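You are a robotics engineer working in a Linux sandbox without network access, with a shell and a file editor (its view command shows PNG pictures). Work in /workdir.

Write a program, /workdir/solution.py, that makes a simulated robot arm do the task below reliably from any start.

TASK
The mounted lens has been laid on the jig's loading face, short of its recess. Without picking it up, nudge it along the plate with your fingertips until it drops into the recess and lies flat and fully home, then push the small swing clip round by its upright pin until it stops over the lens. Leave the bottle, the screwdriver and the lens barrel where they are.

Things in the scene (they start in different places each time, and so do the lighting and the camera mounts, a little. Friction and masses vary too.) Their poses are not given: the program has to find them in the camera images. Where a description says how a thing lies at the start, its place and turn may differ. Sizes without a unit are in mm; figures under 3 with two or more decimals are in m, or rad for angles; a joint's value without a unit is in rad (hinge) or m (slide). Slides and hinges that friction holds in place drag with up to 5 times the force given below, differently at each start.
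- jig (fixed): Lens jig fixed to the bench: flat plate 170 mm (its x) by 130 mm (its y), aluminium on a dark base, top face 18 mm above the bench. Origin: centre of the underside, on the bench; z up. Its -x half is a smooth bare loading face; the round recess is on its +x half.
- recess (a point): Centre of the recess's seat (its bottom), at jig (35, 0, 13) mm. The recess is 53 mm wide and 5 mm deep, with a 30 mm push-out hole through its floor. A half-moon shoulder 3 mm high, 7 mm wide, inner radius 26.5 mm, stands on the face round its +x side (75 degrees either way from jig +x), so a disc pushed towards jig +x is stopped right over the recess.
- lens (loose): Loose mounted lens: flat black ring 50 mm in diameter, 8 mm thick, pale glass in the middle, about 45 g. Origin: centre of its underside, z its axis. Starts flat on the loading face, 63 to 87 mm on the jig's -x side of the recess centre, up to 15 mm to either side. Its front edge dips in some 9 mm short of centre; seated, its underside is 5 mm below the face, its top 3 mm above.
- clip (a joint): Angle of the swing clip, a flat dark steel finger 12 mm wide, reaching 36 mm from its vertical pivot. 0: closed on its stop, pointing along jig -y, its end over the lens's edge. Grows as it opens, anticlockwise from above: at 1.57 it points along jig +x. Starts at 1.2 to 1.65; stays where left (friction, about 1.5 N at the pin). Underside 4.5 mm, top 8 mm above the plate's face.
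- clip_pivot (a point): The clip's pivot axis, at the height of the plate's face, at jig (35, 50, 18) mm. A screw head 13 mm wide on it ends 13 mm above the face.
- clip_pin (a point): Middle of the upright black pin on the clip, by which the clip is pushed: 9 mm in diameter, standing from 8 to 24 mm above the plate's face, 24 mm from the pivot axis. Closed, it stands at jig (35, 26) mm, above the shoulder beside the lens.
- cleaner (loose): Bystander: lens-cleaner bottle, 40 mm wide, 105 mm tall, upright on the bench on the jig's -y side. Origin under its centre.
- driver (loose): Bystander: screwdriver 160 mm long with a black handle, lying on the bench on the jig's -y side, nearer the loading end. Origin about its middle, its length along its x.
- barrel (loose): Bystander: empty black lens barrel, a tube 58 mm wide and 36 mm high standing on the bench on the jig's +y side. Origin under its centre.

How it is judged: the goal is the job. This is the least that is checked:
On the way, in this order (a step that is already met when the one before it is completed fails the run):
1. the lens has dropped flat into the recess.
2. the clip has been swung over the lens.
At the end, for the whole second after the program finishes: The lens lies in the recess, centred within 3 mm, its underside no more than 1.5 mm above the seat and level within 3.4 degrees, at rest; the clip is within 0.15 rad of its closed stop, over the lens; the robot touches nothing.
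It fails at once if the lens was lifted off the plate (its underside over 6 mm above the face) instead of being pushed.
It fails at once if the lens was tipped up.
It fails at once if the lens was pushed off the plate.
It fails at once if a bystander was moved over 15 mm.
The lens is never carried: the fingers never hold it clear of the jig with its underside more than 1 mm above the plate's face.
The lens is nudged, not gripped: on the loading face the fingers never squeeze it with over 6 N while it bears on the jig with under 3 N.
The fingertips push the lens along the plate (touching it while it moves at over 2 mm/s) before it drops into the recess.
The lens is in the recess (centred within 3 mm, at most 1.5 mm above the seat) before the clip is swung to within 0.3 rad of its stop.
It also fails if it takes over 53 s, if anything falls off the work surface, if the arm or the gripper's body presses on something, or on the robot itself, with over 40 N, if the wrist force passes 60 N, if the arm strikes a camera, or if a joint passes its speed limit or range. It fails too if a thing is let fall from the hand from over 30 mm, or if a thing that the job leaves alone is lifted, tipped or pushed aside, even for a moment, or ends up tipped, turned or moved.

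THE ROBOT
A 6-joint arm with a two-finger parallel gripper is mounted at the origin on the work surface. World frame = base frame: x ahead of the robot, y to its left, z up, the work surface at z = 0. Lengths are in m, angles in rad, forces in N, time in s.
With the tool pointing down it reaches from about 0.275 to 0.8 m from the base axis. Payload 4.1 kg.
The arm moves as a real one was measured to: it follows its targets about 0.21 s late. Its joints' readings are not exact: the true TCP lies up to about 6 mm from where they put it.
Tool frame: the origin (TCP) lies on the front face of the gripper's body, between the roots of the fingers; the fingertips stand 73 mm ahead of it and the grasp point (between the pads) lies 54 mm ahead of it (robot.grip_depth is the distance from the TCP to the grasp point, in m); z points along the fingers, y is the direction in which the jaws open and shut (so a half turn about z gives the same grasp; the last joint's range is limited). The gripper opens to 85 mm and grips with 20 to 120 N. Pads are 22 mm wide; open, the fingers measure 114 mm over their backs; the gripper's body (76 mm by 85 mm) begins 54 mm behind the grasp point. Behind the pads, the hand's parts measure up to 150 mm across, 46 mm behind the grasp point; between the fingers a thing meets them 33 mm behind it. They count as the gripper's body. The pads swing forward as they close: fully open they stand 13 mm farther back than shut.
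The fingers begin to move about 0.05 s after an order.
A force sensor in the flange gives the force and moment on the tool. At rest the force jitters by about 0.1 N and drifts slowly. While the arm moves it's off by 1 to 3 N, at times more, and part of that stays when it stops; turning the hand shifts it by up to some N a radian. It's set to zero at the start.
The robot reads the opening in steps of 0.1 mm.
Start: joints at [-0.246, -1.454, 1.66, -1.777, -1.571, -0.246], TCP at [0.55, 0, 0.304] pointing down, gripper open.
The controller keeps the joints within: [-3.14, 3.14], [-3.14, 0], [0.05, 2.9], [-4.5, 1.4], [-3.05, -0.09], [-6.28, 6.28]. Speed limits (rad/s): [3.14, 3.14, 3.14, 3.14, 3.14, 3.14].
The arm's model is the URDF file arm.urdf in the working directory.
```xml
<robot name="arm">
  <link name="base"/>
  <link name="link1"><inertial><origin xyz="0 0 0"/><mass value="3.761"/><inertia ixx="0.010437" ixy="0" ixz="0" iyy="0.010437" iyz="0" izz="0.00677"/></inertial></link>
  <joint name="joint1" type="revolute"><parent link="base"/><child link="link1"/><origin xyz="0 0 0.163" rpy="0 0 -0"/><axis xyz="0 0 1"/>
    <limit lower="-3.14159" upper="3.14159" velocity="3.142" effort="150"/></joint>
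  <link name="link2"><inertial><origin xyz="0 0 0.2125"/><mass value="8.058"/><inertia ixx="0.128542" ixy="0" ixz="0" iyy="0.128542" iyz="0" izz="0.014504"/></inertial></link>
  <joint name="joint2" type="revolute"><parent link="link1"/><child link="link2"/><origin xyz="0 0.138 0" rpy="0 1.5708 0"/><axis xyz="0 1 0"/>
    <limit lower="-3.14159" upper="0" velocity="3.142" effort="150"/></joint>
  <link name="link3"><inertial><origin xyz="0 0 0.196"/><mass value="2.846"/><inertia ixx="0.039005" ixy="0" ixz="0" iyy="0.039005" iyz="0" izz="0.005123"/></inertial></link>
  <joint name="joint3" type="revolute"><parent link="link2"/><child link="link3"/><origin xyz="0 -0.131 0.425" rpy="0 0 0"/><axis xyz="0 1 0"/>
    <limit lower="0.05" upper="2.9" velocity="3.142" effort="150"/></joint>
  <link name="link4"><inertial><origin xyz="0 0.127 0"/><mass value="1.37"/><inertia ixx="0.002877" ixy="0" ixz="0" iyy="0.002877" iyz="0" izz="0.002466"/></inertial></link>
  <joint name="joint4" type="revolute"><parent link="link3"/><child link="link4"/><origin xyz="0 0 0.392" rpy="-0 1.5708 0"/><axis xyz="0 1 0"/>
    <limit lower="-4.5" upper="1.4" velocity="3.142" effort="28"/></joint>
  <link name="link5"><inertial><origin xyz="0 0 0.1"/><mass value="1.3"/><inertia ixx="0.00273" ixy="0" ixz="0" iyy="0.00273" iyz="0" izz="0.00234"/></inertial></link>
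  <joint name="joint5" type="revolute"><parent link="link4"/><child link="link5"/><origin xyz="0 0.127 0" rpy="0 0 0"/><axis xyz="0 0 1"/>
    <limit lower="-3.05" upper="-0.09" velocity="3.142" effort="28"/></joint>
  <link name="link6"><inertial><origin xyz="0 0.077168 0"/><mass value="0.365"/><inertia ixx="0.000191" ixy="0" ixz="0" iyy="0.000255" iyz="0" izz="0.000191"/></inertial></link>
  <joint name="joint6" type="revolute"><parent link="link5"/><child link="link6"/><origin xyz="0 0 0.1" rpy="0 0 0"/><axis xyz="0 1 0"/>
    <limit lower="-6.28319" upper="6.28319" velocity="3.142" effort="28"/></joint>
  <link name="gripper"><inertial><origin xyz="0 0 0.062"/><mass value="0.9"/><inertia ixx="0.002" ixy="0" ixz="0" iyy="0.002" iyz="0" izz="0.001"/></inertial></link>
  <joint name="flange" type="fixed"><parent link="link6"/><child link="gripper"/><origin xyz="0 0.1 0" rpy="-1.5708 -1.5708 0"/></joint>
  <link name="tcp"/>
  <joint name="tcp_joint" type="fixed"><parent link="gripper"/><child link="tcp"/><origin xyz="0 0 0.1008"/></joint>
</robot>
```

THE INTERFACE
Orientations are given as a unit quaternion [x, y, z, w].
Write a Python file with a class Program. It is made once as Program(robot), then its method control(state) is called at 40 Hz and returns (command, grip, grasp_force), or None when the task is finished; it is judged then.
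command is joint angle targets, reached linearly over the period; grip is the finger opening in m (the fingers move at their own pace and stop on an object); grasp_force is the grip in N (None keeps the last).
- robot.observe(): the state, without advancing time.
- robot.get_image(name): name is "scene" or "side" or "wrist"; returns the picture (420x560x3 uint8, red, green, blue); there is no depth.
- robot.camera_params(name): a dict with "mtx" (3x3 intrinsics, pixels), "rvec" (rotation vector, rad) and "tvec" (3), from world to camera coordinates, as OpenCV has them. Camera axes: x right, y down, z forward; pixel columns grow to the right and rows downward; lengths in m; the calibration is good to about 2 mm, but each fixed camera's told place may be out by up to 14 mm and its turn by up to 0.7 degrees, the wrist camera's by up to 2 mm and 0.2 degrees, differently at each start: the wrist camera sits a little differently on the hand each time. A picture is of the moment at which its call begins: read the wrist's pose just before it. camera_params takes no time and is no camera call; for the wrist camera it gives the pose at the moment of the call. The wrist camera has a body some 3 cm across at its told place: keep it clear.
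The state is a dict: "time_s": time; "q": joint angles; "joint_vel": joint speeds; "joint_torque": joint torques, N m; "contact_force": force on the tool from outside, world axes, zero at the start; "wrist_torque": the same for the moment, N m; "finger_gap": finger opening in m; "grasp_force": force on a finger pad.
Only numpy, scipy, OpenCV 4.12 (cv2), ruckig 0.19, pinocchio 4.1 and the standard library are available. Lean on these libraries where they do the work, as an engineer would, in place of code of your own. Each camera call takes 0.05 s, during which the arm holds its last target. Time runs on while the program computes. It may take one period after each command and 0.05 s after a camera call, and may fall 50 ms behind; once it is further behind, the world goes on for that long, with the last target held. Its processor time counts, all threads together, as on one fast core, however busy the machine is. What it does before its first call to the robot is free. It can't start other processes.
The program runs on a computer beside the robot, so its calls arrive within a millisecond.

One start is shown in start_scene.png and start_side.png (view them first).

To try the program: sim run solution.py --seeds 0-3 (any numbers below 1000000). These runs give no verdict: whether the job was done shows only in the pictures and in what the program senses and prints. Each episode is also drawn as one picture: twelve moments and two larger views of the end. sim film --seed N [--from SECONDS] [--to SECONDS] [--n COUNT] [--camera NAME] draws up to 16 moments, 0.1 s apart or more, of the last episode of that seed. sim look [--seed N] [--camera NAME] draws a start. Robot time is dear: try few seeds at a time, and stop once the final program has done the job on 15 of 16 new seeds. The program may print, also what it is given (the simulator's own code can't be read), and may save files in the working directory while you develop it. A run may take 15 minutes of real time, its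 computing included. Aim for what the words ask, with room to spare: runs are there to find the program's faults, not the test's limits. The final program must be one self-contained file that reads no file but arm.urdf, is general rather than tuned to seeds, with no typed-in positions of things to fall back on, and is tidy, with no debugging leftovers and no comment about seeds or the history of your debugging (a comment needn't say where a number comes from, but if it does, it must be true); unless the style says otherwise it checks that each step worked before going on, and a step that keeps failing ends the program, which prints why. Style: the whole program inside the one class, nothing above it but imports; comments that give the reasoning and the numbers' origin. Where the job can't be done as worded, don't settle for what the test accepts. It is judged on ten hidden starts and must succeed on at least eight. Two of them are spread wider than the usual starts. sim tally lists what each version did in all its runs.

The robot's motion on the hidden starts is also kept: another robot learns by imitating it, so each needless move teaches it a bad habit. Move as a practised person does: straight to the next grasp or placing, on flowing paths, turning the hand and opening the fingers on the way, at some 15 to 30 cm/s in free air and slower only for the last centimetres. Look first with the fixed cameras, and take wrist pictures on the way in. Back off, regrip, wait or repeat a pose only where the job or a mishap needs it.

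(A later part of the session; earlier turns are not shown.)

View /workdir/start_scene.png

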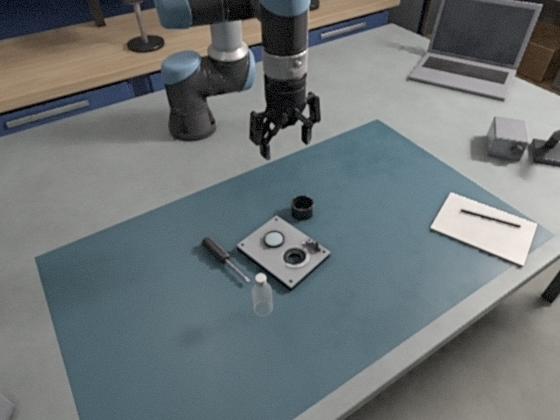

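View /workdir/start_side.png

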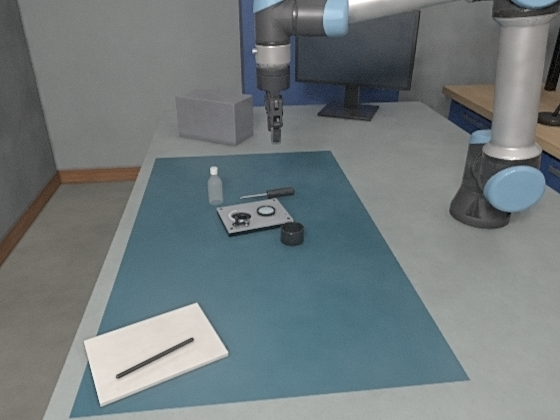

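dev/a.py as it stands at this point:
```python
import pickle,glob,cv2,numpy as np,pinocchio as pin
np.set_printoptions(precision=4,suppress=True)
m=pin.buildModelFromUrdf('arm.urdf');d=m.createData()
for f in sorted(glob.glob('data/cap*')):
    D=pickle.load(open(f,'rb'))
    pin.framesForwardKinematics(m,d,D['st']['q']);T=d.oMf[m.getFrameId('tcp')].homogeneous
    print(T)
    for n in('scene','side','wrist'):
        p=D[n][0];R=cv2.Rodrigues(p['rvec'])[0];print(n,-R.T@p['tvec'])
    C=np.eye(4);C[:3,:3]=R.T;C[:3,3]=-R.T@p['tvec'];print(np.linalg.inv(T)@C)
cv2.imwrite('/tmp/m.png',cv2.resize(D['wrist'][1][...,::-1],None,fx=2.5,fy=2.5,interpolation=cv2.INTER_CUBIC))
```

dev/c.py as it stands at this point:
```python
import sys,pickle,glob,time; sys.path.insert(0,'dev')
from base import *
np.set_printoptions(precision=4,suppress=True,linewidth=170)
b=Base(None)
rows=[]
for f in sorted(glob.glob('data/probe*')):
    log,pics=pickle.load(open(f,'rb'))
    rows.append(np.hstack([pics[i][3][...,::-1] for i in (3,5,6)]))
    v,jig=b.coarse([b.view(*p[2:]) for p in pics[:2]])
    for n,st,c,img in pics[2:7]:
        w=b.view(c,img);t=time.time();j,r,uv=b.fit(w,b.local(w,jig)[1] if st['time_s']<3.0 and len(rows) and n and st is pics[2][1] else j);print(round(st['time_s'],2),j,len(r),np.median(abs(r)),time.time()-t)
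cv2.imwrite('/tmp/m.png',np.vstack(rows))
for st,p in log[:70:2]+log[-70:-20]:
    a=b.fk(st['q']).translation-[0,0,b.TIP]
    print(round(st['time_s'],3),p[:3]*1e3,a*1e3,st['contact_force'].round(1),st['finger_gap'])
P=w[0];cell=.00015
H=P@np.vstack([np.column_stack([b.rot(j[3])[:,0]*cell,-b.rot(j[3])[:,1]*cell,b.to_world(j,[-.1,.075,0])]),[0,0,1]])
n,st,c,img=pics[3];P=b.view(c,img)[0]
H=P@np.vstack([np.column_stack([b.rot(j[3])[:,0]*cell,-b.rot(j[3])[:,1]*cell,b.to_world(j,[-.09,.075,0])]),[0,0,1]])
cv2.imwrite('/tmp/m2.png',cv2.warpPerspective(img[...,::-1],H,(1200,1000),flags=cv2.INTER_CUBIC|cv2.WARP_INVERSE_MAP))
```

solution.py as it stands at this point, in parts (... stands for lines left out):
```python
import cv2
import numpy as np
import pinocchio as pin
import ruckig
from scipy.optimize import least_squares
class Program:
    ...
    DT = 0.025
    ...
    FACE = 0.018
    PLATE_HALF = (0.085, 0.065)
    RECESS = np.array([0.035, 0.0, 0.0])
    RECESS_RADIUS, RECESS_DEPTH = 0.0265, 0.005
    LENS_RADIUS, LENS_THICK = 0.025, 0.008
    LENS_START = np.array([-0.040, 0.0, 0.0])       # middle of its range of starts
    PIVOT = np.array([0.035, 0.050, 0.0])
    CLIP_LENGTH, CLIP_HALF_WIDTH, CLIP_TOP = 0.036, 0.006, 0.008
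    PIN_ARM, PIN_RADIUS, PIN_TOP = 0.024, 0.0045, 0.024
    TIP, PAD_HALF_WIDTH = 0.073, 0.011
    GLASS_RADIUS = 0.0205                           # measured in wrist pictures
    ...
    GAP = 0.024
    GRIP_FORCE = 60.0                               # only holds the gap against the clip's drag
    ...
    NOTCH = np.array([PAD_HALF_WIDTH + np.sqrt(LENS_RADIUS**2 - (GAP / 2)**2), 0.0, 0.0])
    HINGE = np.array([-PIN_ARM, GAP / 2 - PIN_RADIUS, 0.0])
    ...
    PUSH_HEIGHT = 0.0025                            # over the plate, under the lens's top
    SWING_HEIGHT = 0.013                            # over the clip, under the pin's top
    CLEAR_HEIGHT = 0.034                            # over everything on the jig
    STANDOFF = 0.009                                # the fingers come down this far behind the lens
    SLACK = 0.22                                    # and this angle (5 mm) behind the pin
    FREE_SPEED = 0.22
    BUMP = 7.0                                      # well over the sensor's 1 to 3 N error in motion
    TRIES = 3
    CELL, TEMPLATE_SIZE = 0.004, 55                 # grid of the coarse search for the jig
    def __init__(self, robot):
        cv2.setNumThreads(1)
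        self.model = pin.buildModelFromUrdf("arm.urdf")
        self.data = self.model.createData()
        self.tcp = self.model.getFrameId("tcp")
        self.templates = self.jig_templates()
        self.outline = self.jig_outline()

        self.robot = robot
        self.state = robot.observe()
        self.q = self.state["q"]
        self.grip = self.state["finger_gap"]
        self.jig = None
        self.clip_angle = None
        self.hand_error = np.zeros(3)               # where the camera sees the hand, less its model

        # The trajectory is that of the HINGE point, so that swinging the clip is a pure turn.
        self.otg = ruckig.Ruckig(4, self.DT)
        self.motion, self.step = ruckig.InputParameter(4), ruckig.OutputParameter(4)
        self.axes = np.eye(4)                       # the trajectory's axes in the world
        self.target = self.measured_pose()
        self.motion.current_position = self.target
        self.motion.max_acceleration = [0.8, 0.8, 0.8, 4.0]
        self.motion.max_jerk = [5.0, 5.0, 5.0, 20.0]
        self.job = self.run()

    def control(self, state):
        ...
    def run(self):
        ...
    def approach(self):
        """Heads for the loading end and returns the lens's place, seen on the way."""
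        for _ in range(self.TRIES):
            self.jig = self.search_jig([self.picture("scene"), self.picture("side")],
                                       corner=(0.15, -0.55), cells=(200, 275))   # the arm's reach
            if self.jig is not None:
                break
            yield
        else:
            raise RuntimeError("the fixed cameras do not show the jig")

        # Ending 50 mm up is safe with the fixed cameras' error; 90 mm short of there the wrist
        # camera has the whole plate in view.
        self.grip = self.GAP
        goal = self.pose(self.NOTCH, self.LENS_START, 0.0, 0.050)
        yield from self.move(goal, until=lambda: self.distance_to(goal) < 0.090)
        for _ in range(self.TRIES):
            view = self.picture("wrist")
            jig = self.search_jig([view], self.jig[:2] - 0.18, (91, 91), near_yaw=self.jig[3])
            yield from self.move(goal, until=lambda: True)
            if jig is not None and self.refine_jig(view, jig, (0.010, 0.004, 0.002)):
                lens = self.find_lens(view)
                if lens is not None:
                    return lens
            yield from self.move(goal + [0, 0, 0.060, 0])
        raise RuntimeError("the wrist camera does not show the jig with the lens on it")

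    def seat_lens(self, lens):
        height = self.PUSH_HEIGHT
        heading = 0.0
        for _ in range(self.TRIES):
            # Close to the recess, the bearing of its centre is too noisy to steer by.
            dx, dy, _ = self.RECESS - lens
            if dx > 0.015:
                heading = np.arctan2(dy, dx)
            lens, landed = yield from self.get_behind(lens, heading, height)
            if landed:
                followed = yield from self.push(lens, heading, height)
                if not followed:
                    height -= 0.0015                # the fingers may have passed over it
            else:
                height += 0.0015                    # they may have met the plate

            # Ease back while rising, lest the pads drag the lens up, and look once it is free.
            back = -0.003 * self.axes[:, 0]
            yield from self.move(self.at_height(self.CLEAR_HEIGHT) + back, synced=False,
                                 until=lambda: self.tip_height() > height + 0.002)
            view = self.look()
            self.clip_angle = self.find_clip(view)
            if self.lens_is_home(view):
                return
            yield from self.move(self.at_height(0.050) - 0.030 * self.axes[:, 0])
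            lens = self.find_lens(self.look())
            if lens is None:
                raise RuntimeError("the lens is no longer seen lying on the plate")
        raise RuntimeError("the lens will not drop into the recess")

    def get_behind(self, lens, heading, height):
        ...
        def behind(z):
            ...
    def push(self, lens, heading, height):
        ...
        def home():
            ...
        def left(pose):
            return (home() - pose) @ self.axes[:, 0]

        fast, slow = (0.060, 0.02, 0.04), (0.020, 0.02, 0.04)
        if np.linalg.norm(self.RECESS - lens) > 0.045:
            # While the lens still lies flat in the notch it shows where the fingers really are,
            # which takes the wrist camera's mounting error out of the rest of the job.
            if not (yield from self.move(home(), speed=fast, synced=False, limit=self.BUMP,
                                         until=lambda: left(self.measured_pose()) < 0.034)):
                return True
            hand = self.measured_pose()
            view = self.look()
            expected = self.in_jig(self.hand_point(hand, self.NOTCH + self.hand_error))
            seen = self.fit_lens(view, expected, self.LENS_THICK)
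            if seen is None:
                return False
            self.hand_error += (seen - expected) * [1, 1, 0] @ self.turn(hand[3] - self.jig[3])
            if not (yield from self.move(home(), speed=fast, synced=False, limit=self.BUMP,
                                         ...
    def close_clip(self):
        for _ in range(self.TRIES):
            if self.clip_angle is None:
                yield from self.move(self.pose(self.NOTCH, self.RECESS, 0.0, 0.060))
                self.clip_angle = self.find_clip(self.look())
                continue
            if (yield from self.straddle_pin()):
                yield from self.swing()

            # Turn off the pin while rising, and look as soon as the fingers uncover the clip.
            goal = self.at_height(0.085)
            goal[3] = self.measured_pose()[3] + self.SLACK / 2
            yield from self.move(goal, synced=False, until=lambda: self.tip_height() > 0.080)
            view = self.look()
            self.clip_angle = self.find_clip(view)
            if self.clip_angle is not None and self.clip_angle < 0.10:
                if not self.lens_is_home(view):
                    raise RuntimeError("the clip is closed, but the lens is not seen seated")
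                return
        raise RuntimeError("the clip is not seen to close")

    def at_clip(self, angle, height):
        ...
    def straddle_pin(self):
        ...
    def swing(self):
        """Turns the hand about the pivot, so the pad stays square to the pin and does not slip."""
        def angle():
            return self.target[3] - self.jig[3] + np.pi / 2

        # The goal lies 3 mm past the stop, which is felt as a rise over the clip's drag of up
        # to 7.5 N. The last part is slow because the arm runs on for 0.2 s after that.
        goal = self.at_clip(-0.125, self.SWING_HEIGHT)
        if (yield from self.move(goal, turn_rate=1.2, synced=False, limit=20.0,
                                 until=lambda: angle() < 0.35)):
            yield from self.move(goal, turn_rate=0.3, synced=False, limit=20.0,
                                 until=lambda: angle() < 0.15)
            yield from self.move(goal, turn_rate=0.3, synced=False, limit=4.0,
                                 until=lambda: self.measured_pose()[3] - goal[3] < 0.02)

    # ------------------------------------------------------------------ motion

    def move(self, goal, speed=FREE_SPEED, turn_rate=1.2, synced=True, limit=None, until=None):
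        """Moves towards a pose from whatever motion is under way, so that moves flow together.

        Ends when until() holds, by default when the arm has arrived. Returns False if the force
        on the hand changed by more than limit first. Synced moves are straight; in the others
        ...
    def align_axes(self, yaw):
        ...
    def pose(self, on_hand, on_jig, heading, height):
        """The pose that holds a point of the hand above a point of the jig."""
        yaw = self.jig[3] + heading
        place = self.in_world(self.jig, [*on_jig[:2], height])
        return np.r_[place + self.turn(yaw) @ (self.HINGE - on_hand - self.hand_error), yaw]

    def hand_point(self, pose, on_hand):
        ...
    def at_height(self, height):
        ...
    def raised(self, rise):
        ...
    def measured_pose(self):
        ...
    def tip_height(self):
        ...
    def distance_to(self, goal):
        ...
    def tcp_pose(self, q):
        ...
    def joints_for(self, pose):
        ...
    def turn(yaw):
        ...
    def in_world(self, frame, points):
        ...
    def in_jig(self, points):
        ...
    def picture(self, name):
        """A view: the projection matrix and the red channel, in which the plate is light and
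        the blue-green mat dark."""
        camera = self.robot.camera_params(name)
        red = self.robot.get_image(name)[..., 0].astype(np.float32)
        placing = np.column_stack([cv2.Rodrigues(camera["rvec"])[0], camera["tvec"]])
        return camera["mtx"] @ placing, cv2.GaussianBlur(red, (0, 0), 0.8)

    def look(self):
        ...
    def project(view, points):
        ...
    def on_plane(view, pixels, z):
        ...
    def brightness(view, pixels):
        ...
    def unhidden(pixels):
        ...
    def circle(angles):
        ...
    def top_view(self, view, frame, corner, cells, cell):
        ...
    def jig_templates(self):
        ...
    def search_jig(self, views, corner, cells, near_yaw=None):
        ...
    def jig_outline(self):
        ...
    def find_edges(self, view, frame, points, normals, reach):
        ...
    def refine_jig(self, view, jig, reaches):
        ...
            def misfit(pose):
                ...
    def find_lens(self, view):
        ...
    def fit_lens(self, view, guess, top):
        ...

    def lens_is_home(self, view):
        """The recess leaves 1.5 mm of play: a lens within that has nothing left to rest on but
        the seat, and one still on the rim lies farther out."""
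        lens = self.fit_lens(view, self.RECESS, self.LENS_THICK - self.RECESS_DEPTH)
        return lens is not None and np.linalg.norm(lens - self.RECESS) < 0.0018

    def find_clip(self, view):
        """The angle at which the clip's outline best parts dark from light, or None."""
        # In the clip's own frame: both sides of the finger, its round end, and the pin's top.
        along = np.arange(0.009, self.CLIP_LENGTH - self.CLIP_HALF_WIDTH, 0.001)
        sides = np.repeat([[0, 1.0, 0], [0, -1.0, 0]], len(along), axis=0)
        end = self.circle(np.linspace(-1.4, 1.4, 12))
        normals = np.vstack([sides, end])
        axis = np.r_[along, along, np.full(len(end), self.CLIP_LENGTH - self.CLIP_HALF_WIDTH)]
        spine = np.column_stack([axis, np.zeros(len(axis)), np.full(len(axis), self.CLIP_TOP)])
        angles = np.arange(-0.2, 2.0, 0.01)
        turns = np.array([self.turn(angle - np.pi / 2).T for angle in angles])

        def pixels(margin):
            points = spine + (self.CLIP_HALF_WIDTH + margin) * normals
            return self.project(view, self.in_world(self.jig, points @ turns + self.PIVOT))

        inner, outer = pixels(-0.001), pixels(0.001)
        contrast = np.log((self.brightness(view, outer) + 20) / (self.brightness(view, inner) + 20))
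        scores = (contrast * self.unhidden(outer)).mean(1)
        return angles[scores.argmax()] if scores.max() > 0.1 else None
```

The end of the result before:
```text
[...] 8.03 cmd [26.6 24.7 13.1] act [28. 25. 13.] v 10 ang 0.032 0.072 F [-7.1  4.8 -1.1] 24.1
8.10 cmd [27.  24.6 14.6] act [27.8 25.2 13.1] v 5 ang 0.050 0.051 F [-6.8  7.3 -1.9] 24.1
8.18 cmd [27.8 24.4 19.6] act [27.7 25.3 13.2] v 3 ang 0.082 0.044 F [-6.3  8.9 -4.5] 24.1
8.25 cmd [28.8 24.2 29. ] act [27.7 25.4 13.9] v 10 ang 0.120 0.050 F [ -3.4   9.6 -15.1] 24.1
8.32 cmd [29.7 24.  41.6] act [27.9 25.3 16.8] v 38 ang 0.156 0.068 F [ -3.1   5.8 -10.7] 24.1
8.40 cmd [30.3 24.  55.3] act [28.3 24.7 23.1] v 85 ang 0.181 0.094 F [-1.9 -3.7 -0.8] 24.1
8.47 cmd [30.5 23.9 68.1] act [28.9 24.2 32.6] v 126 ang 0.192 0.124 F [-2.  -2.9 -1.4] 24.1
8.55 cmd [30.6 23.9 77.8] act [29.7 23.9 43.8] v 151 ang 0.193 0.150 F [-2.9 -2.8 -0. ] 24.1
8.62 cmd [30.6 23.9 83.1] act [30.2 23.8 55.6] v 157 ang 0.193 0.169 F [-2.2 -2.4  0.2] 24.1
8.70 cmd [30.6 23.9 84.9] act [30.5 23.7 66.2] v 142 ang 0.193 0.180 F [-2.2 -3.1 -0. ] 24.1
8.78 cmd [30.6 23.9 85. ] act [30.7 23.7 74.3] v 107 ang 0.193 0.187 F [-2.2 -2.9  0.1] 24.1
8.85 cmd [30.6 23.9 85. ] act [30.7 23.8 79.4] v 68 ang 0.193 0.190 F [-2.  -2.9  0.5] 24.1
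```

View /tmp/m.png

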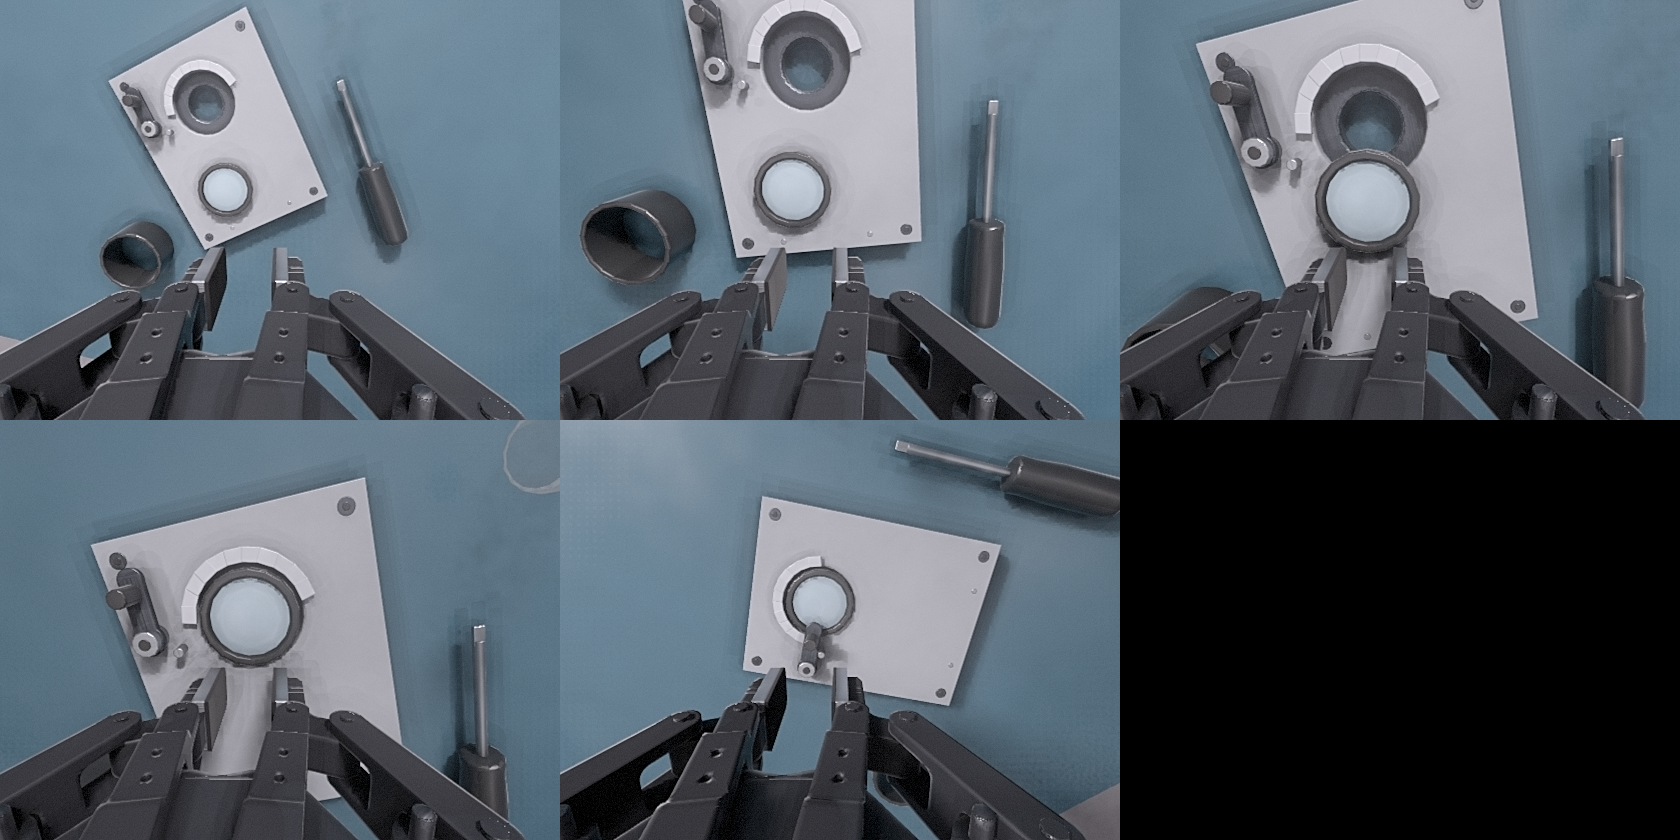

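```bash
cd /workdir; cat > dev/ed1.py <<'E'
s=open('solution.py').read()
def rep(a,b):
    global s
    assert s.count(a)==1,(s.count(a),a); s=s.replace(a,b)
rep("self.hand_error = np.zeros(3)               # where the camera sees the hand, less its model",
    "self.camera_error = np.zeros(3)             # its told place less its true one, hand frame")
rep("""        self.motion.max_acceleration = [0.8, 0.8, 0.8, 4.0]
        self.motion.max_jerk = [5.0, 5.0, 5.0, 20.0]
""","""        # The jerk limits are high so that slowing to a lower speed does not undershoot it; the
        # arm's own lag does the smoothing.
        self.motion.max_acceleration = [0.6, 0.6, 0.6, 3.0]
        self.motion.max_jerk = [30.0, 30.0, 30.0, 100.0]
""")
a=s.index("        # Ending 50 mm up is safe"); b=s.index("    def seat_lens")
s=s[:a]+'''        # The wrist camera may have the jig in view already. If not, the hand heads for a place
        # high enough to be safe with the fixed cameras' error, and looks again as it gets there.
        self.grip = self.GAP
        goal = self.pose(self.NOTCH, self.LENS_START, 0.0, 0.070)
        for short in (np.inf, 0.080, 0.020, 0.002):
            if self.distance_to(goal) > short:
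                yield from self.move(goal, until=lambda: self.distance_to(goal) < short)
            view = self.picture("wrist")
            jig = self.search_jig([view], self.jig[:2] - 0.18, (91, 91), near_yaw=self.jig[3])
            if jig is not None and self.refine_jig(view, jig, (0.010, 0.004, 0.002)):
                lens = self.find_lens(view)
                if lens is not None:
                    return lens
        raise RuntimeError("the wrist camera does not show the jig with the lens on it")

'''+s[b:]
rep("self.hand_point(hand, self.NOTCH + self.hand_error)","self.hand_point(hand, self.NOTCH)")
rep("""            self.hand_error += (seen - expected) * [1, 1, 0] @ self.turn(hand[3] - self.jig[3])
""","""            error = self.turn(self.jig[3]) @ ((seen - expected) * [1, 1, 0])
            self.camera_error += error @ self.turn(hand[3])
            self.jig[:3] -= error
""")
rep("(self.HINGE - on_hand - self.hand_error)","(self.HINGE - on_hand)")
rep("""        placing = np.column_stack([cv2.Rodrigues(camera["rvec"])[0], camera["tvec"]])
        return camera["mtx"] @ placing, cv2.GaussianBlur(red, (0, 0), 0.8)
""","""        rotation, offset = cv2.Rodrigues(camera["rvec"])[0], camera["tvec"]
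        if name == "wrist":
            offset = offset + rotation @ self.turn(self.measured_pose()[3]) @ self.camera_error
        return camera["mtx"] @ np.column_stack([rotation, offset]), cv2.GaussianBlur(red, (0, 0), 0.8)
""")
rep("""            # Turn off the pin while rising, and look as soon as the fingers uncover the clip.
            goal = self.at_height(0.085)
            goal[3] = self.measured_pose()[3] + self.SLACK / 2
            yield from self.move(goal, synced=False, until=lambda: self.tip_height() > 0.080)
""","""            # Rise until the fingers no longer hide the clip.
            goal = self.at_height(0.085)
            goal[3] = self.measured_pose()[3] + self.SLACK / 2
            yield from self.move(goal, synced=False, until=lambda: self.tip_height() > 0.080)
""")
a=s.index("        def angle():"); b=s.index("    # ------------------------------------------------------------------ motion")
s=s[:a]+'''        def angle(pose):
            return pose[3] - self.jig[3] + np.pi / 2

        # The goal lies 3 mm past the stop, which is felt as a rise over the clip's drag of up
        # to 7.5 N. The last part is slow because the arm runs on for 0.2 s after that.
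        goal = self.at_clip(-0.125, self.SWING_HEIGHT)
        stages = ((1.2, 25.0, lambda: angle(self.target) < 0.40),
                  (0.3, 20.0, lambda: angle(self.measured_pose()) < 0.14),
                  (0.3, 4.0, lambda: angle(self.measured_pose()) < -0.11))
        for rate, limit, until in stages:
            if not (yield from self.move(goal, turn_rate=rate, synced=False, limit=limit,
                                         until=until)):
                break

        # Come off the pin before rising, or the pad would pull on it.
        reached = angle(self.measured_pose())
        yield from self.move(self.at_clip(reached + self.SLACK / 2, self.SWING_HEIGHT),
                             synced=False, until=lambda: angle(self.target) > reached + 0.05)

'''+s[b:]
open('solution.py','w').write(s)
E
python dev/ed1.py; sed -i 's/hand_error/camera_error/g; s/TOUCH=False/TOUCH=True/' dev/logtail.py; cat solution.py dev/logtail.py > dev/t.py; sim run dev/t.py --seeds 4-9
```

```text
seed 4: stopped at 5.74 s: the force at the wrist passed 60 N (5.74 s)
  peaks (forces smoothed over 0.04 s; joint_speed as a share of its limit): {'wrist_N': 61.45, 'joint_speed': 0.37}
  printed:
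    0.00 jig True [ 5.114e+02  2.000e-01  2.220e+01 -2.918e+02] tip 208.7
    0.00 lens None guess [-32. -16.]
    0.93 jig True [ 511.2    1.5   21.9 -290.3] tip 124.4
    0.93 lens [-32.8 -15.9] guess [-32. -17.]
    1.45 jig True [ 511.2    2.1   21.  -290. ] tip 54.4
    1.45 lens [-33.5 -16.1] guess [-32.8 -15.9]
    3.17 jig True [ 510.5    1.7   21.2 -288.9] tip 2.4
    3.17 lens [ 3.  -6.8] guess [ 2.9 -7. ]
    4.40 jig True [ 510.4    1.    21.5 -290.2] tip 4.8
    4.40 clip -0.05
    4.40 lens [34.7  0.1] guess [35.  0.]
    5.58 force stop [0.9 6.4 7.2] yaw-rel 0.949
seed 5: ran (13.62 s)
  peaks (forces smoothed over 0.04 s; joint_speed as a share of its limit): {'wrist_N': 22.73, 'joint_speed': 0.38}
  printed:
    0.00 jig True [487.3 113.4  22.3 -47.8] tip 208.6
    0.00 lens None guess [-47. -20.]
    0.97 jig True [487.3 115.6  21.8 -46.2] tip 114.1
    0.97 lens [-48.3 -18.6] guess [-48. -19.]
    1.43 jig True [487.5 116.4  21.9 -47.6] tip 53.1
    1.43 lens [-48.7 -18.3] guess [-48.3 -18.6]
    3.35 jig True [487.  116.3  22.  -46.1] tip 2.5
    3.35 lens [ 5.2 -7.1] guess [ 4.  -6.9]
    4.53 jig True [485.8 116.2  22.2 -47.3] tip 4.8
    4.53 clip 1.42
    4.53 lens [34.6  0.1] guess [35.  0.]
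    8.12 force stop [13.1  2.1 -4.1] yaw-rel -0.011
    9.40 jig True [487.5 116.5  21.6 -49.2] tip 81.3
    9.40 clip -0.03
    9.40 lens [33.7 -0.2] guess [35.  0.]
    Done: the lens is seated and the clip is closed over it.
    9.40 camera_error [ 1.2 -0.4  0. ]
    11.78 force stop [ 2.3 -2.5  6.4] yaw-rel 0.06
    11.78 TOUCH - vision -0.98
    data/run_19589162.pkl
seed 6: ran (13.6 s)
  peaks (forces smoothed over 0.04 s; joint_speed as a share of its limit): {'wrist_N': 16.0, 'joint_speed': 0.37}
  printed:
    0.00 jig True [573.7  22.8  25.1  60.6] tip 205.8
    0.00 lens [-35.9   6.4] guess [-35.   5.]
    1.25 jig True [573.4  23.9  24.7  61.4] tip 52.0
    1.25 lens [-36.    6.4] guess [-35.9   6.4]
    2.85 jig True [573.4  23.8  24.7  62. ] tip 2.6
    2.85 lens [0.5 3. ] guess [2.3 3.1]
    4.12 jig True [575.2  23.6  24.9  60.8] tip 4.9
    4.12 clip 1.41
    4.12 lens [34.6  0.1] guess [35.  0.]
    7.88 force stop [12.2 -6.1 -4.2] yaw-rel -0.088
    9.00 jig True [575.3  22.3  24.5  59.3] tip 81.2
    9.00 clip -0.03
    9.00 lens [33.6  0.1] guess [35.  0.]
    Done: the lens is seated and the clip is closed over it.
    9.00 camera_error [-1.8 -0.2  0. ]
    11.72 force stop [ 1.  -6.4  6.3] yaw-rel 0.009
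    11.72 TOUCH - vision -3.35
    data/run_19588301.pkl
seed 7: ran (16.77 s)
  peaks (forces smoothed over 0.04 s; joint_speed as a share of its limit): {'wrist_N': 20.54, 'joint_speed': 0.37}
  printed:
    0.00 jig True [ 470.7  -18.3   24.6 -118.7] tip 206.4
    0.00 lens None guess [-39.  11.]
    1.00 jig True [ 470.2  -16.8   23.5 -117.3] tip 114.2
    1.00 lens [-40.4  11.1] guess [-40.  10.]
    1.40 jig True [ 470.   -15.9   23.1 -117.1] tip 54.4
    1.40 lens [-40.9  11. ] guess [-40.4  11.1]
    3.15 jig True [ 470.   -16.    23.  -117.5] tip 2.6
    3.15 lens [2.6 5.8] guess [3.1 4.8]
    4.38 jig True [ 470.4  -17.6   23.  -116.9] tip 5.1
    4.38 clip -0.09
    4.38 lens [34.2  0.3] guess [35.  0.]
    7.97 jig True [ 471.2  -17.8   22.7 -119.4] tip 81.1
    7.97 clip 0.75
    11.22 force stop [ 6.6 -4.9 -4.8] yaw-rel -0.076
    12.35 jig True [ 471.2  -17.8   22.6 -118.7] tip 80.7
    12.35 clip -0.03
    12.35 lens [33.3  0.4] guess [35.  0.]
    Done: the lens is seated and the clip is closed over it.
    12.35 camera_error [-0.7  0.9  0. ]
    14.90 force stop [-2.8 -4.2  5.5] yaw-rel 0.009
    14.90 TOUCH - vision -2.35
    data/run_19591137.pkl
seed 8: ran (13.6 s)
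  peaks (forces smoothed over 0.04 s; joint_speed as a share of its limit): {'wrist_N': 23.21, 'joint_speed': 0.36}
  printed:
    0.00 jig True [510.2  -0.9  23.4 555.5] tip 207.5
    0.00 lens None guess [-39.   4.]
    0.93 jig True [508.7  -0.6  22.  558. ] tip 124.3
    0.93 lens [-39.7   4.9] guess [-40.   4.]
    1.35 jig True [ 5.084e+02 -1.000e-01  2.200e+01  5.559e+02] tip 52.4
    1.35 lens [-40.    5.1] guess [-39.7   4.9]
    3.05 jig True [5.090e+02 2.000e-01 2.280e+01 5.557e+02] tip 1.7
    3.05 lens [1.6 2.8] guess [2.2 2. ]
    4.28 jig True [510.   -0.6  23.4 555.9] tip 4.6
    4.28 clip 1.56
    4.28 lens [34.6  0.4] guess [35.  0.]
    7.83 force stop [ 0.4 11.6 -0.4] yaw-rel 0.009
    9.10 jig True [5.109e+02 1.000e-01 2.330e+01 5.539e+02] tip 80.8
    9.10 clip -0.03
    9.10 lens [33.8  0.2] guess [35.  0.]
    Done: the lens is seated and the clip is closed over it.
    9.10 camera_error [-0.7  0.7  0. ]
    11.72 force stop [-5.7  6.9  7.1] yaw-rel 0.081
    11.72 TOUCH - vision -1.13
    data/run_19599022.pkl
seed 9: ran (13.2 s)
  peaks (forces smoothed over 0.04 s; joint_speed as a share of its limit): {'wrist_N': 20.31, 'joint_speed': 0.37}
  printed:
    0.00 jig True [645.7 -39.6  25.7 543.7] tip 205.2
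    0.00 lens [-24.6  13.6] guess [-25.  13.]
    1.25 jig True [644.5 -39.6  23.8 544.9] tip 53.4
    1.25 lens [-24.4  13.2] guess [-24.6  13.6]
    2.70 jig True [644.6 -39.5  24.2 544.7] tip 2.1
    2.70 lens [2.3 6.7] guess [2.8 7.2]
    3.95 jig True [644.5 -39.2  24.6 543.6] tip 4.7
    3.95 clip 1.3
    3.95 lens [34.6  0.3] guess [35.  0.]
    7.45 force stop [ 3.4  5.7 -1.7] yaw-rel -0.04
    8.72 jig True [645.6 -39.2  24.4 542.3] tip 80.9
    8.72 clip -0.03
    8.72 lens [33.8  0.1] guess [35.  0.]
    Done: the lens is seated and the clip is closed over it.
    8.72 camera_error [-0.4 -0.7  0. ]
    11.32 force stop [-4.2 -2.2  4.3] yaw-rel 0.031
    11.32 TOUCH - vision -1.84
    data/run_19603370.pkl
seed 4 drawn, picture: /workdir/pics/film_12_4.png
seed 5 drawn, picture: /workdir/pics/film_12_5.png
seed 6 drawn, picture: /workdir/pics/film_12_6.png
seed 7 drawn, picture: /workdir/pics/film_12_7.png
seed 8 drawn, picture: /workdir/pics/film_12_8.png
seed 9 drawn, picture: /workdir/pics/film_12_9.png
6 run
```

```bash
cd /workdir; cat > dev/lib.py <<'E'
import sys,pickle,glob,numpy as np,cv2
sys.path.insert(0,'.')
from solution import Program
np.set_printoptions(precision=2,suppress=True,linewidth=170)
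class R:
    def observe(s): return {'q':np.array([-0.246096,-1.4535,1.659996,-1.777296,-1.5708,-0.246096]),'finger_gap':.085}
    def camera_params(s,n): return s.c
    def get_image(s,n): return s.img
r=R();p=Program(r)
def view(pic):
    r.c,r.img=pic[2],pic[3];p.state=pic[1];return p.picture(pic[0])
def crop(v,img,pt,half=50,k=4):
    u=p.project(v,p.in_world(p.jig,pt)[None])[0]
    return cv2.resize(cv2.getRectSubPix(np.ascontiguousarray(img[...,::-1]),(2*half,2*half),tuple(u)),None,fx=k,fy=k,interpolation=cv2.INTER_CUBIC)
E
cat > dev/d.py <<'E'
from lib import *
rows=[]
for f in sorted(glob.glob('data/run*')):
    log,pics=pickle.load(open(f,'rb'));W=[x for x in pics if x[0]=='wrist']
    row=[]
    k=[i for i,x in enumerate(W) if x[1]['time_s']>2][0]
    for x in (W[k-1],W[k],W[k+1],W[-1]):
        v=view(x);p.jig=x[4];p.refine_jig(v,p.jig,(.006,.002))
        c=crop(v,x[3],[.045,.04,.01],60,2.4);cv2.putText(c,f[-9:-4]+' '+str(p.find_clip(v))[:5],(0,15),0,.5,(0,255,255));row.append(c)
    rows.append(np.hstack(row))
cv2.imwrite('/tmp/m.png',np.vstack(rows))
E
python dev/d.py
```

View /tmp/m.png

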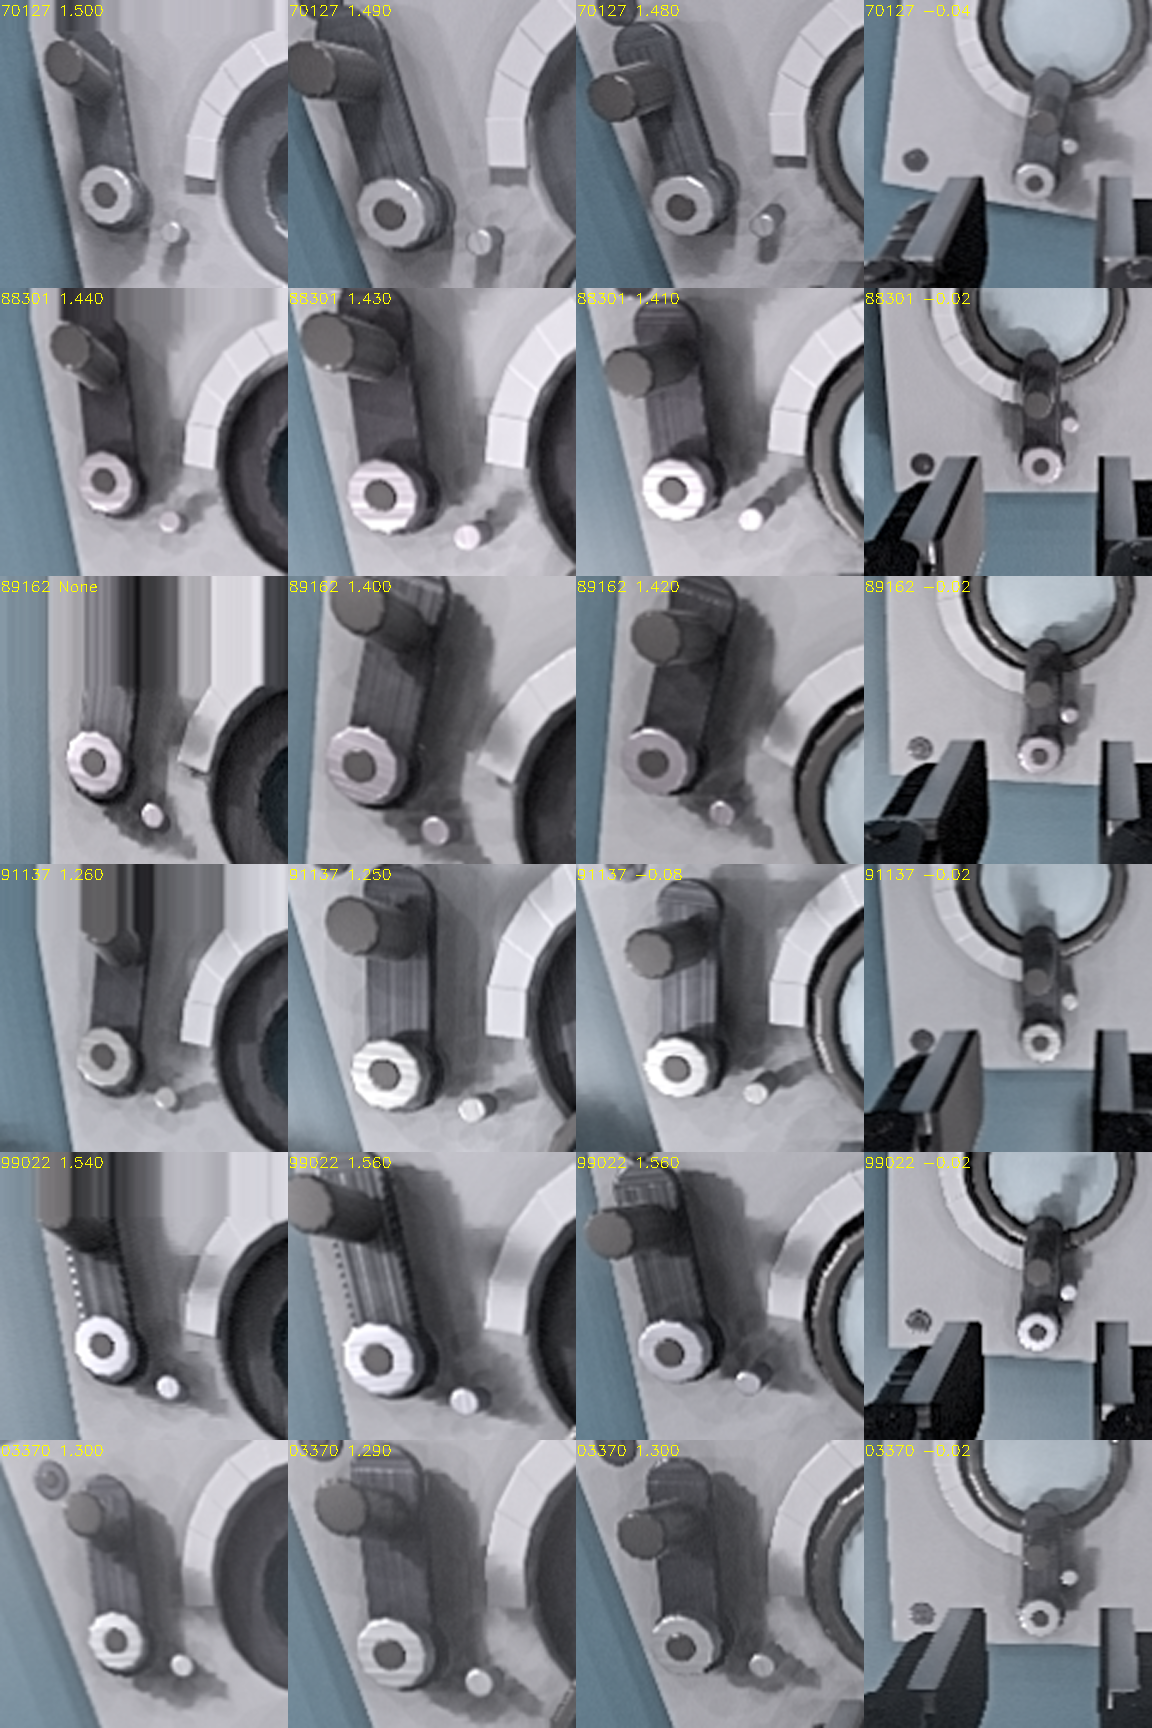

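```bash
cd /workdir; cat > dev/ed2.py <<'E'
s=open('solution.py').read()
def rep(a,b):
    global s
    assert s.count(a)==1,(s.count(a),a); s=s.replace(a,b)
a=s.index("    def find_clip")
s=s[:a]+'''    def clip_scores(self, view, angles):
        """How well the clip would match the view at each angle.

        The steel finger may mirror a lamp or lie beside a shadow darker than itself, so its
        outline counts whichever side is lighter. The pin's top is always evenly dark.
        """
        turns = np.array([self.turn(angle - np.pi / 2).T for angle in angles])

        def shade(points):                          # given in the clip's frame, x along it
            pixels = self.project(view, self.in_world(self.jig, points @ turns + self.PIVOT))
            return np.log(self.brightness(view, pixels) + 20), self.unhidden(pixels)

        def edge(points, normals):
            outer, seen = shade(points + 0.0007 * normals)
            inner, _ = shade(points - 0.0007 * normals)
            return (np.tanh(abs(outer - inner) / 0.3) * seen).mean(1)

        straight = self.CLIP_LENGTH - self.CLIP_HALF_WIDTH      # the end is round
        spine = np.linspace([0.009, 0, self.CLIP_TOP], [straight, 0, self.CLIP_TOP], 20)
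        end = self.circle(np.linspace(-1.4, 1.4, 12))
        normals = np.vstack([np.repeat([[0, 1, 0], [0, -1, 0]], len(spine), axis=0), end])
        finger = np.vstack([spine, spine, [spine[-1]] * len(end)]) + self.CLIP_HALF_WIDTH * normals
        around = self.circle(np.linspace(0, 2 * np.pi, 24, endpoint=False))
        top = np.array([self.PIN_ARM, 0, self.PIN_TOP])
        disc, _ = shade(top + np.vstack([0.001 * around, 0.003 * around]))
        body, _ = shade(np.vstack([spine, finger - 0.002 * normals]))
        plate = np.percentile(body, 90)             # at most angles the plate lies there
        too_light = (np.maximum(disc - plate + 0.5, 0).mean(1)
                     + np.maximum(body - plate + 0.3, 0).mean(1))
        return (edge(finger, normals) + edge(top + self.PIN_RADIUS * around, around)
                - 2 * disc.std(1) - 2 * too_light)

    def find_clip(self, view):
        """The clip's angle, or None."""
        angles = np.arange(-0.1, 2.0, 0.01)
        scores = self.clip_scores(view, angles)
        return angles[scores.argmax()] if scores.max() > 0.3 else None
'''
open('solution.py','w').write(s)
E
python dev/ed2.py; cat > dev/e.py <<'E'
from lib import *
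import time
A=np.arange(-.1,2,.01)
for f in sorted(glob.glob('data/run*')+glob.glob('data/probe*')):
    log,pics=pickle.load(open(f,'rb'));W=[x for x in pics if x[0]=='wrist']
    out=f[-9:-4]
    p.jig=p.search_jig([view(pics[0]),view(pics[1])],(.15,-.55),(200,275))
    for x in W:
        v=view(x);j=p.search_jig([v],p.jig[:2]-.18,(91,91),p.jig[3])
        if not (p.refine_jig(v,p.jig,(.006,.002)) and x is not W[0]):
            if j is None or not p.refine_jig(v,j,(.01,.004,.002)): out+=' |  nojig';continue
        t=time.time();s=p.clip_scores(v,A);t=time.time()-t;k=s.argmax();out+=f' | {A[k]:5.2f} {s[k]:.2f} {s[abs(A-A[k])>.2].max():5.2f}'
    print(out,round(t,3))
E
python dev/e.py
```

```text
45356 |  1.51 0.91  0.20 |  1.53 0.92  0.11 |  1.99 -0.06 -0.08 |  1.99 -0.06 -0.11 |  1.52 1.12  0.35 |  1.54 0.84  0.44 0.004
09803 |  1.19 0.78  0.41 |  1.20 0.56  0.55 |  0.46 0.14 -0.04 |  0.52 -0.10 -0.10 |  1.21 1.00  0.55 |  1.22 0.69  0.52 0.005
13912 |  1.33 0.93  0.08 |  1.35 1.07  0.27 |  1.22 0.06 -0.11 |  1.21 0.06 -0.11 |  1.35 1.14  0.36 |  1.35 0.63  0.41 0.006
70127 |  1.52 0.99  0.23 |  1.52 0.91  0.29 |  1.52 0.99  0.27 |  1.55 1.08  0.40 | -0.00 0.78 -0.52 0.004
88301 |  1.48 0.96  0.39 |  1.46 0.99  0.33 |  1.46 1.17  0.59 |  1.49 1.04  0.46 | -0.04 1.01  0.02 0.004
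89162 |  1.41 1.02  0.29 |  1.44 0.95  0.41 |  0.83 -0.32 -0.35 |  1.44 1.02  0.51 |  1.43 1.21  0.36 | -0.03 1.09 -0.56 0.005
91137 |  1.30 0.74  0.46 |  1.30 1.02  0.29 |  1.28 0.60  0.22 |  1.29 1.22  0.47 |  1.30 0.97  0.33 |  0.77 0.86  0.44 | -0.02 1.03 -0.34 0.004
99022 |  1.60 0.58  0.45 |  1.61 0.47  0.28 |  0.84 0.20  0.18 |  1.62 0.47  0.31 |  1.61 0.77  0.45 |  0.01 1.14 -0.36 0.004
03370 |  1.32 0.66  0.14 |  1.32 0.41  0.19 |  1.32 0.68  0.27 |  1.31 1.02  0.26 | -0.03 0.68 -0.25 0.004
```

```bash
cd /workdir; cat > dev/f.py <<'E'
from lib import *
rows=[]
for f in sorted(glob.glob('data/run*'))[1:5]:
    log,pics=pickle.load(open(f,'rb'));W=[x for x in pics if x[0]=='wrist']
    row=[]
    k=[i for i,x in enumerate(W) if x[1]['time_s']>2][0]
    for x in (W[k-1],W[k+1],W[-1]):
        v=view(x);p.jig=x[4];p.refine_jig(v,p.jig,(.006,.002))
        t=p.top_view((v[0],x[3][...,::-1].copy()),p.jig+[0,0,0 if x is W[k-1] else .003,0],(-.005,-.04),(400,400),.0002)
        cv2.circle(t,(200,200),132,(0,0,255),1);row.append(t)
    rows.append(np.hstack(row))
cv2.imwrite('/tmp/m.png',np.vstack(rows))
E
python dev/f.py
```

View /tmp/m.png

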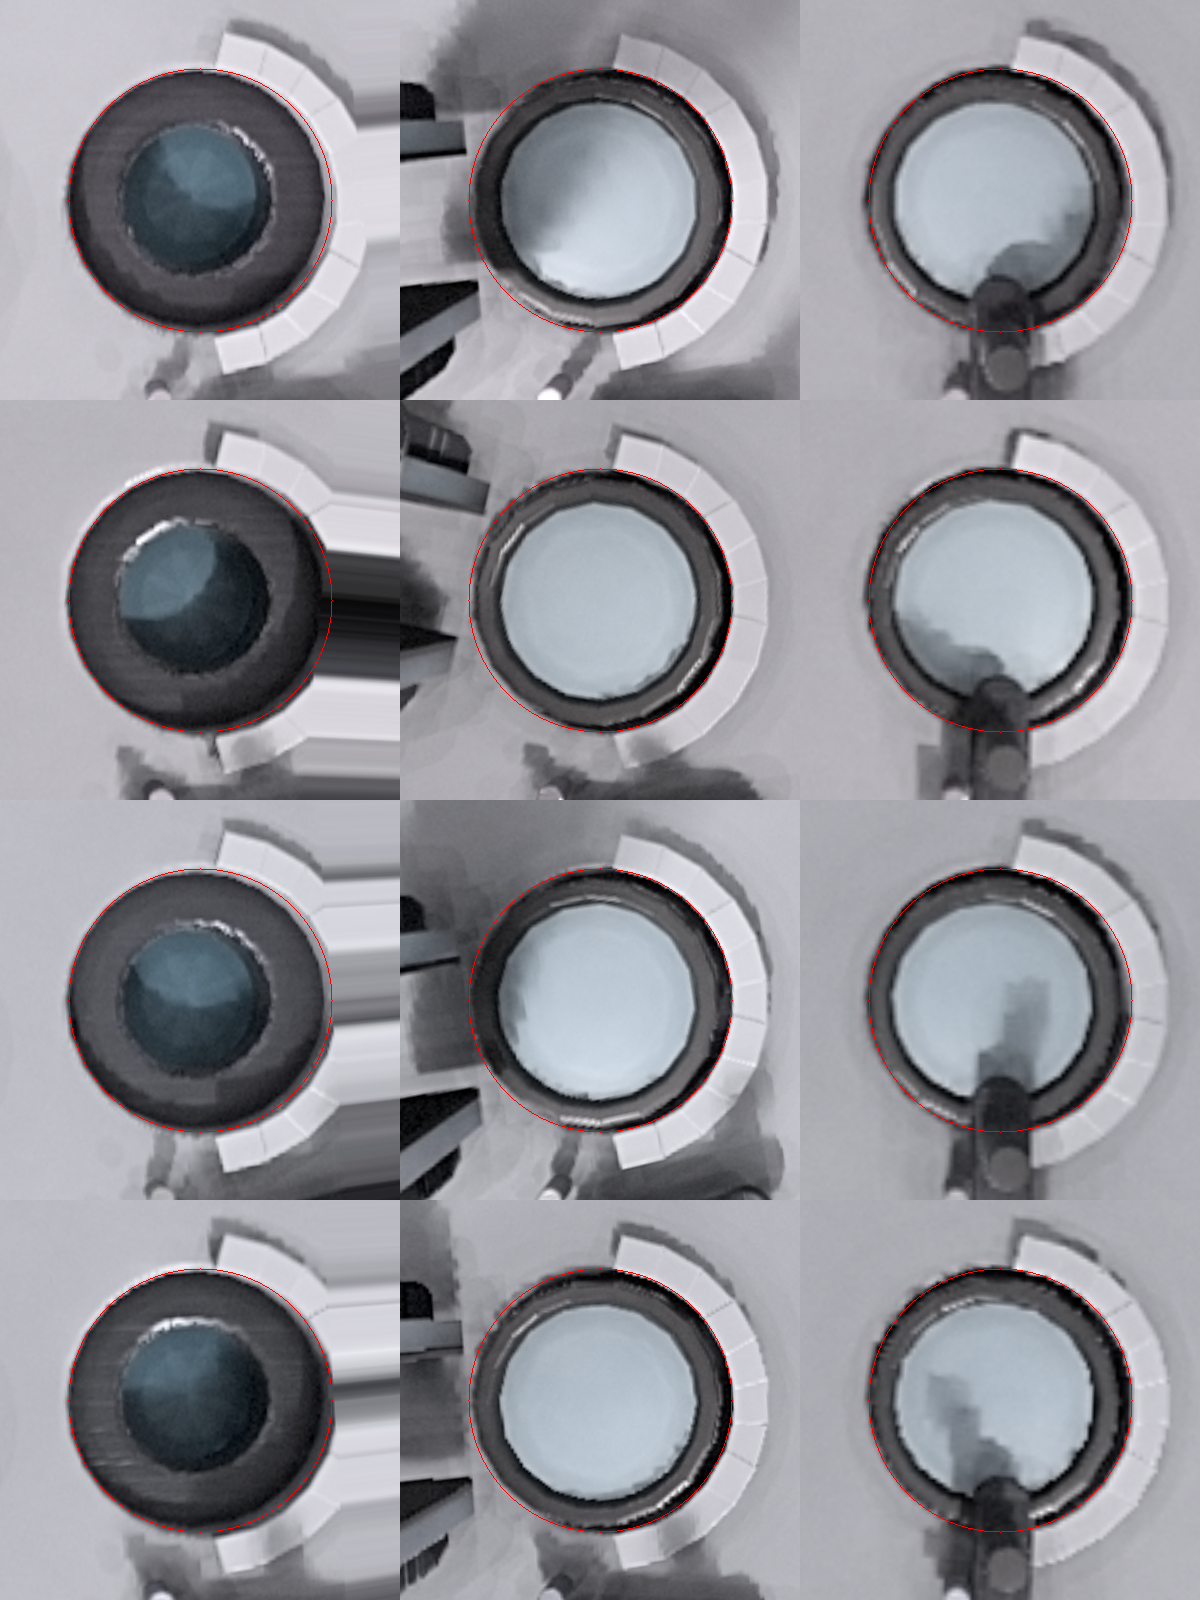

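```bash
cd /workdir; cat > dev/g.py <<'E'
from lib import *
import solution
L=solution.least_squares;last=[None]
def ls(*a,**k):
    last[0]=L(*a,**k);return last[0]
solution.least_squares=ls
for f in sorted(glob.glob('data/run*')):
    log,pics=pickle.load(open(f,'rb'));W=[x for x in pics if x[0]=='wrist']
    k=[i for i,x in enumerate(W) if x[1]['time_s']>2][0];out=f[-9:-4]
    for i,x in enumerate(W):
        if i<k-1: continue
        v=view(x);p.jig=x[4];p.refine_jig(v,p.jig,(.006,.002))
        l=p.find_lens(v) if i<=k else p.fit_lens(v,p.RECESS,.003)
        out+=f' | {last[0].x*1e3} {np.median(abs(last[0].fun)):.2f} z{p.jig[2]*1e3:.1f}'
    print(out)
E
python dev/g.py
```

```text
70127 | [-39.24  17.2   19.44] 0.11 z23.3 | [ 1.13  9.04 19.44] 0.08 z23.2 | [34.58  0.25 19.43] 0.06 z23.6 | [33.93  0.07 19.55] 0.07 z23.7
88301 | [-35.98   6.42  19.45] 0.06 z24.7 | [ 0.48  3.   19.4 ] 0.04 z24.7 | [34.62  0.07 19.42] 0.07 z24.9 | [33.55  0.1  19.61] 0.09 z24.5
89162 | [-48.74 -18.31  19.47] 0.07 z21.9 | [ 5.22 -7.09 19.4 ] 0.06 z21.9 | [34.63  0.14 19.4 ] 0.07 z22.2 | [33.67 -0.22 19.61] 0.09 z21.6
91137 | [-40.89  10.99  19.47] 0.06 z23.0 | [ 2.56  5.84 19.39] 0.06 z23.0 | [34.21  0.32 19.43] 0.06 z23.0 | [33.25  0.39 19.64] 0.08 z22.7 | [33.31  0.39 19.63] 0.07 z22.6
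99022 | [-39.96   5.06  19.47] 0.10 z22.0 | [ 1.39  2.81 19.4 ] 0.07 z22.8 | [34.56  0.42 19.42] 0.06 z23.4 | [33.78  0.19 19.61] 0.09 z23.3
03370 | [-24.42  13.19  19.45] 0.05 z23.8 | [ 2.32  6.66 19.39] 0.08 z24.2 | [34.6   0.3  19.39] 0.08 z24.6 | [33.77  0.08 19.54] 0.09 z24.4
```

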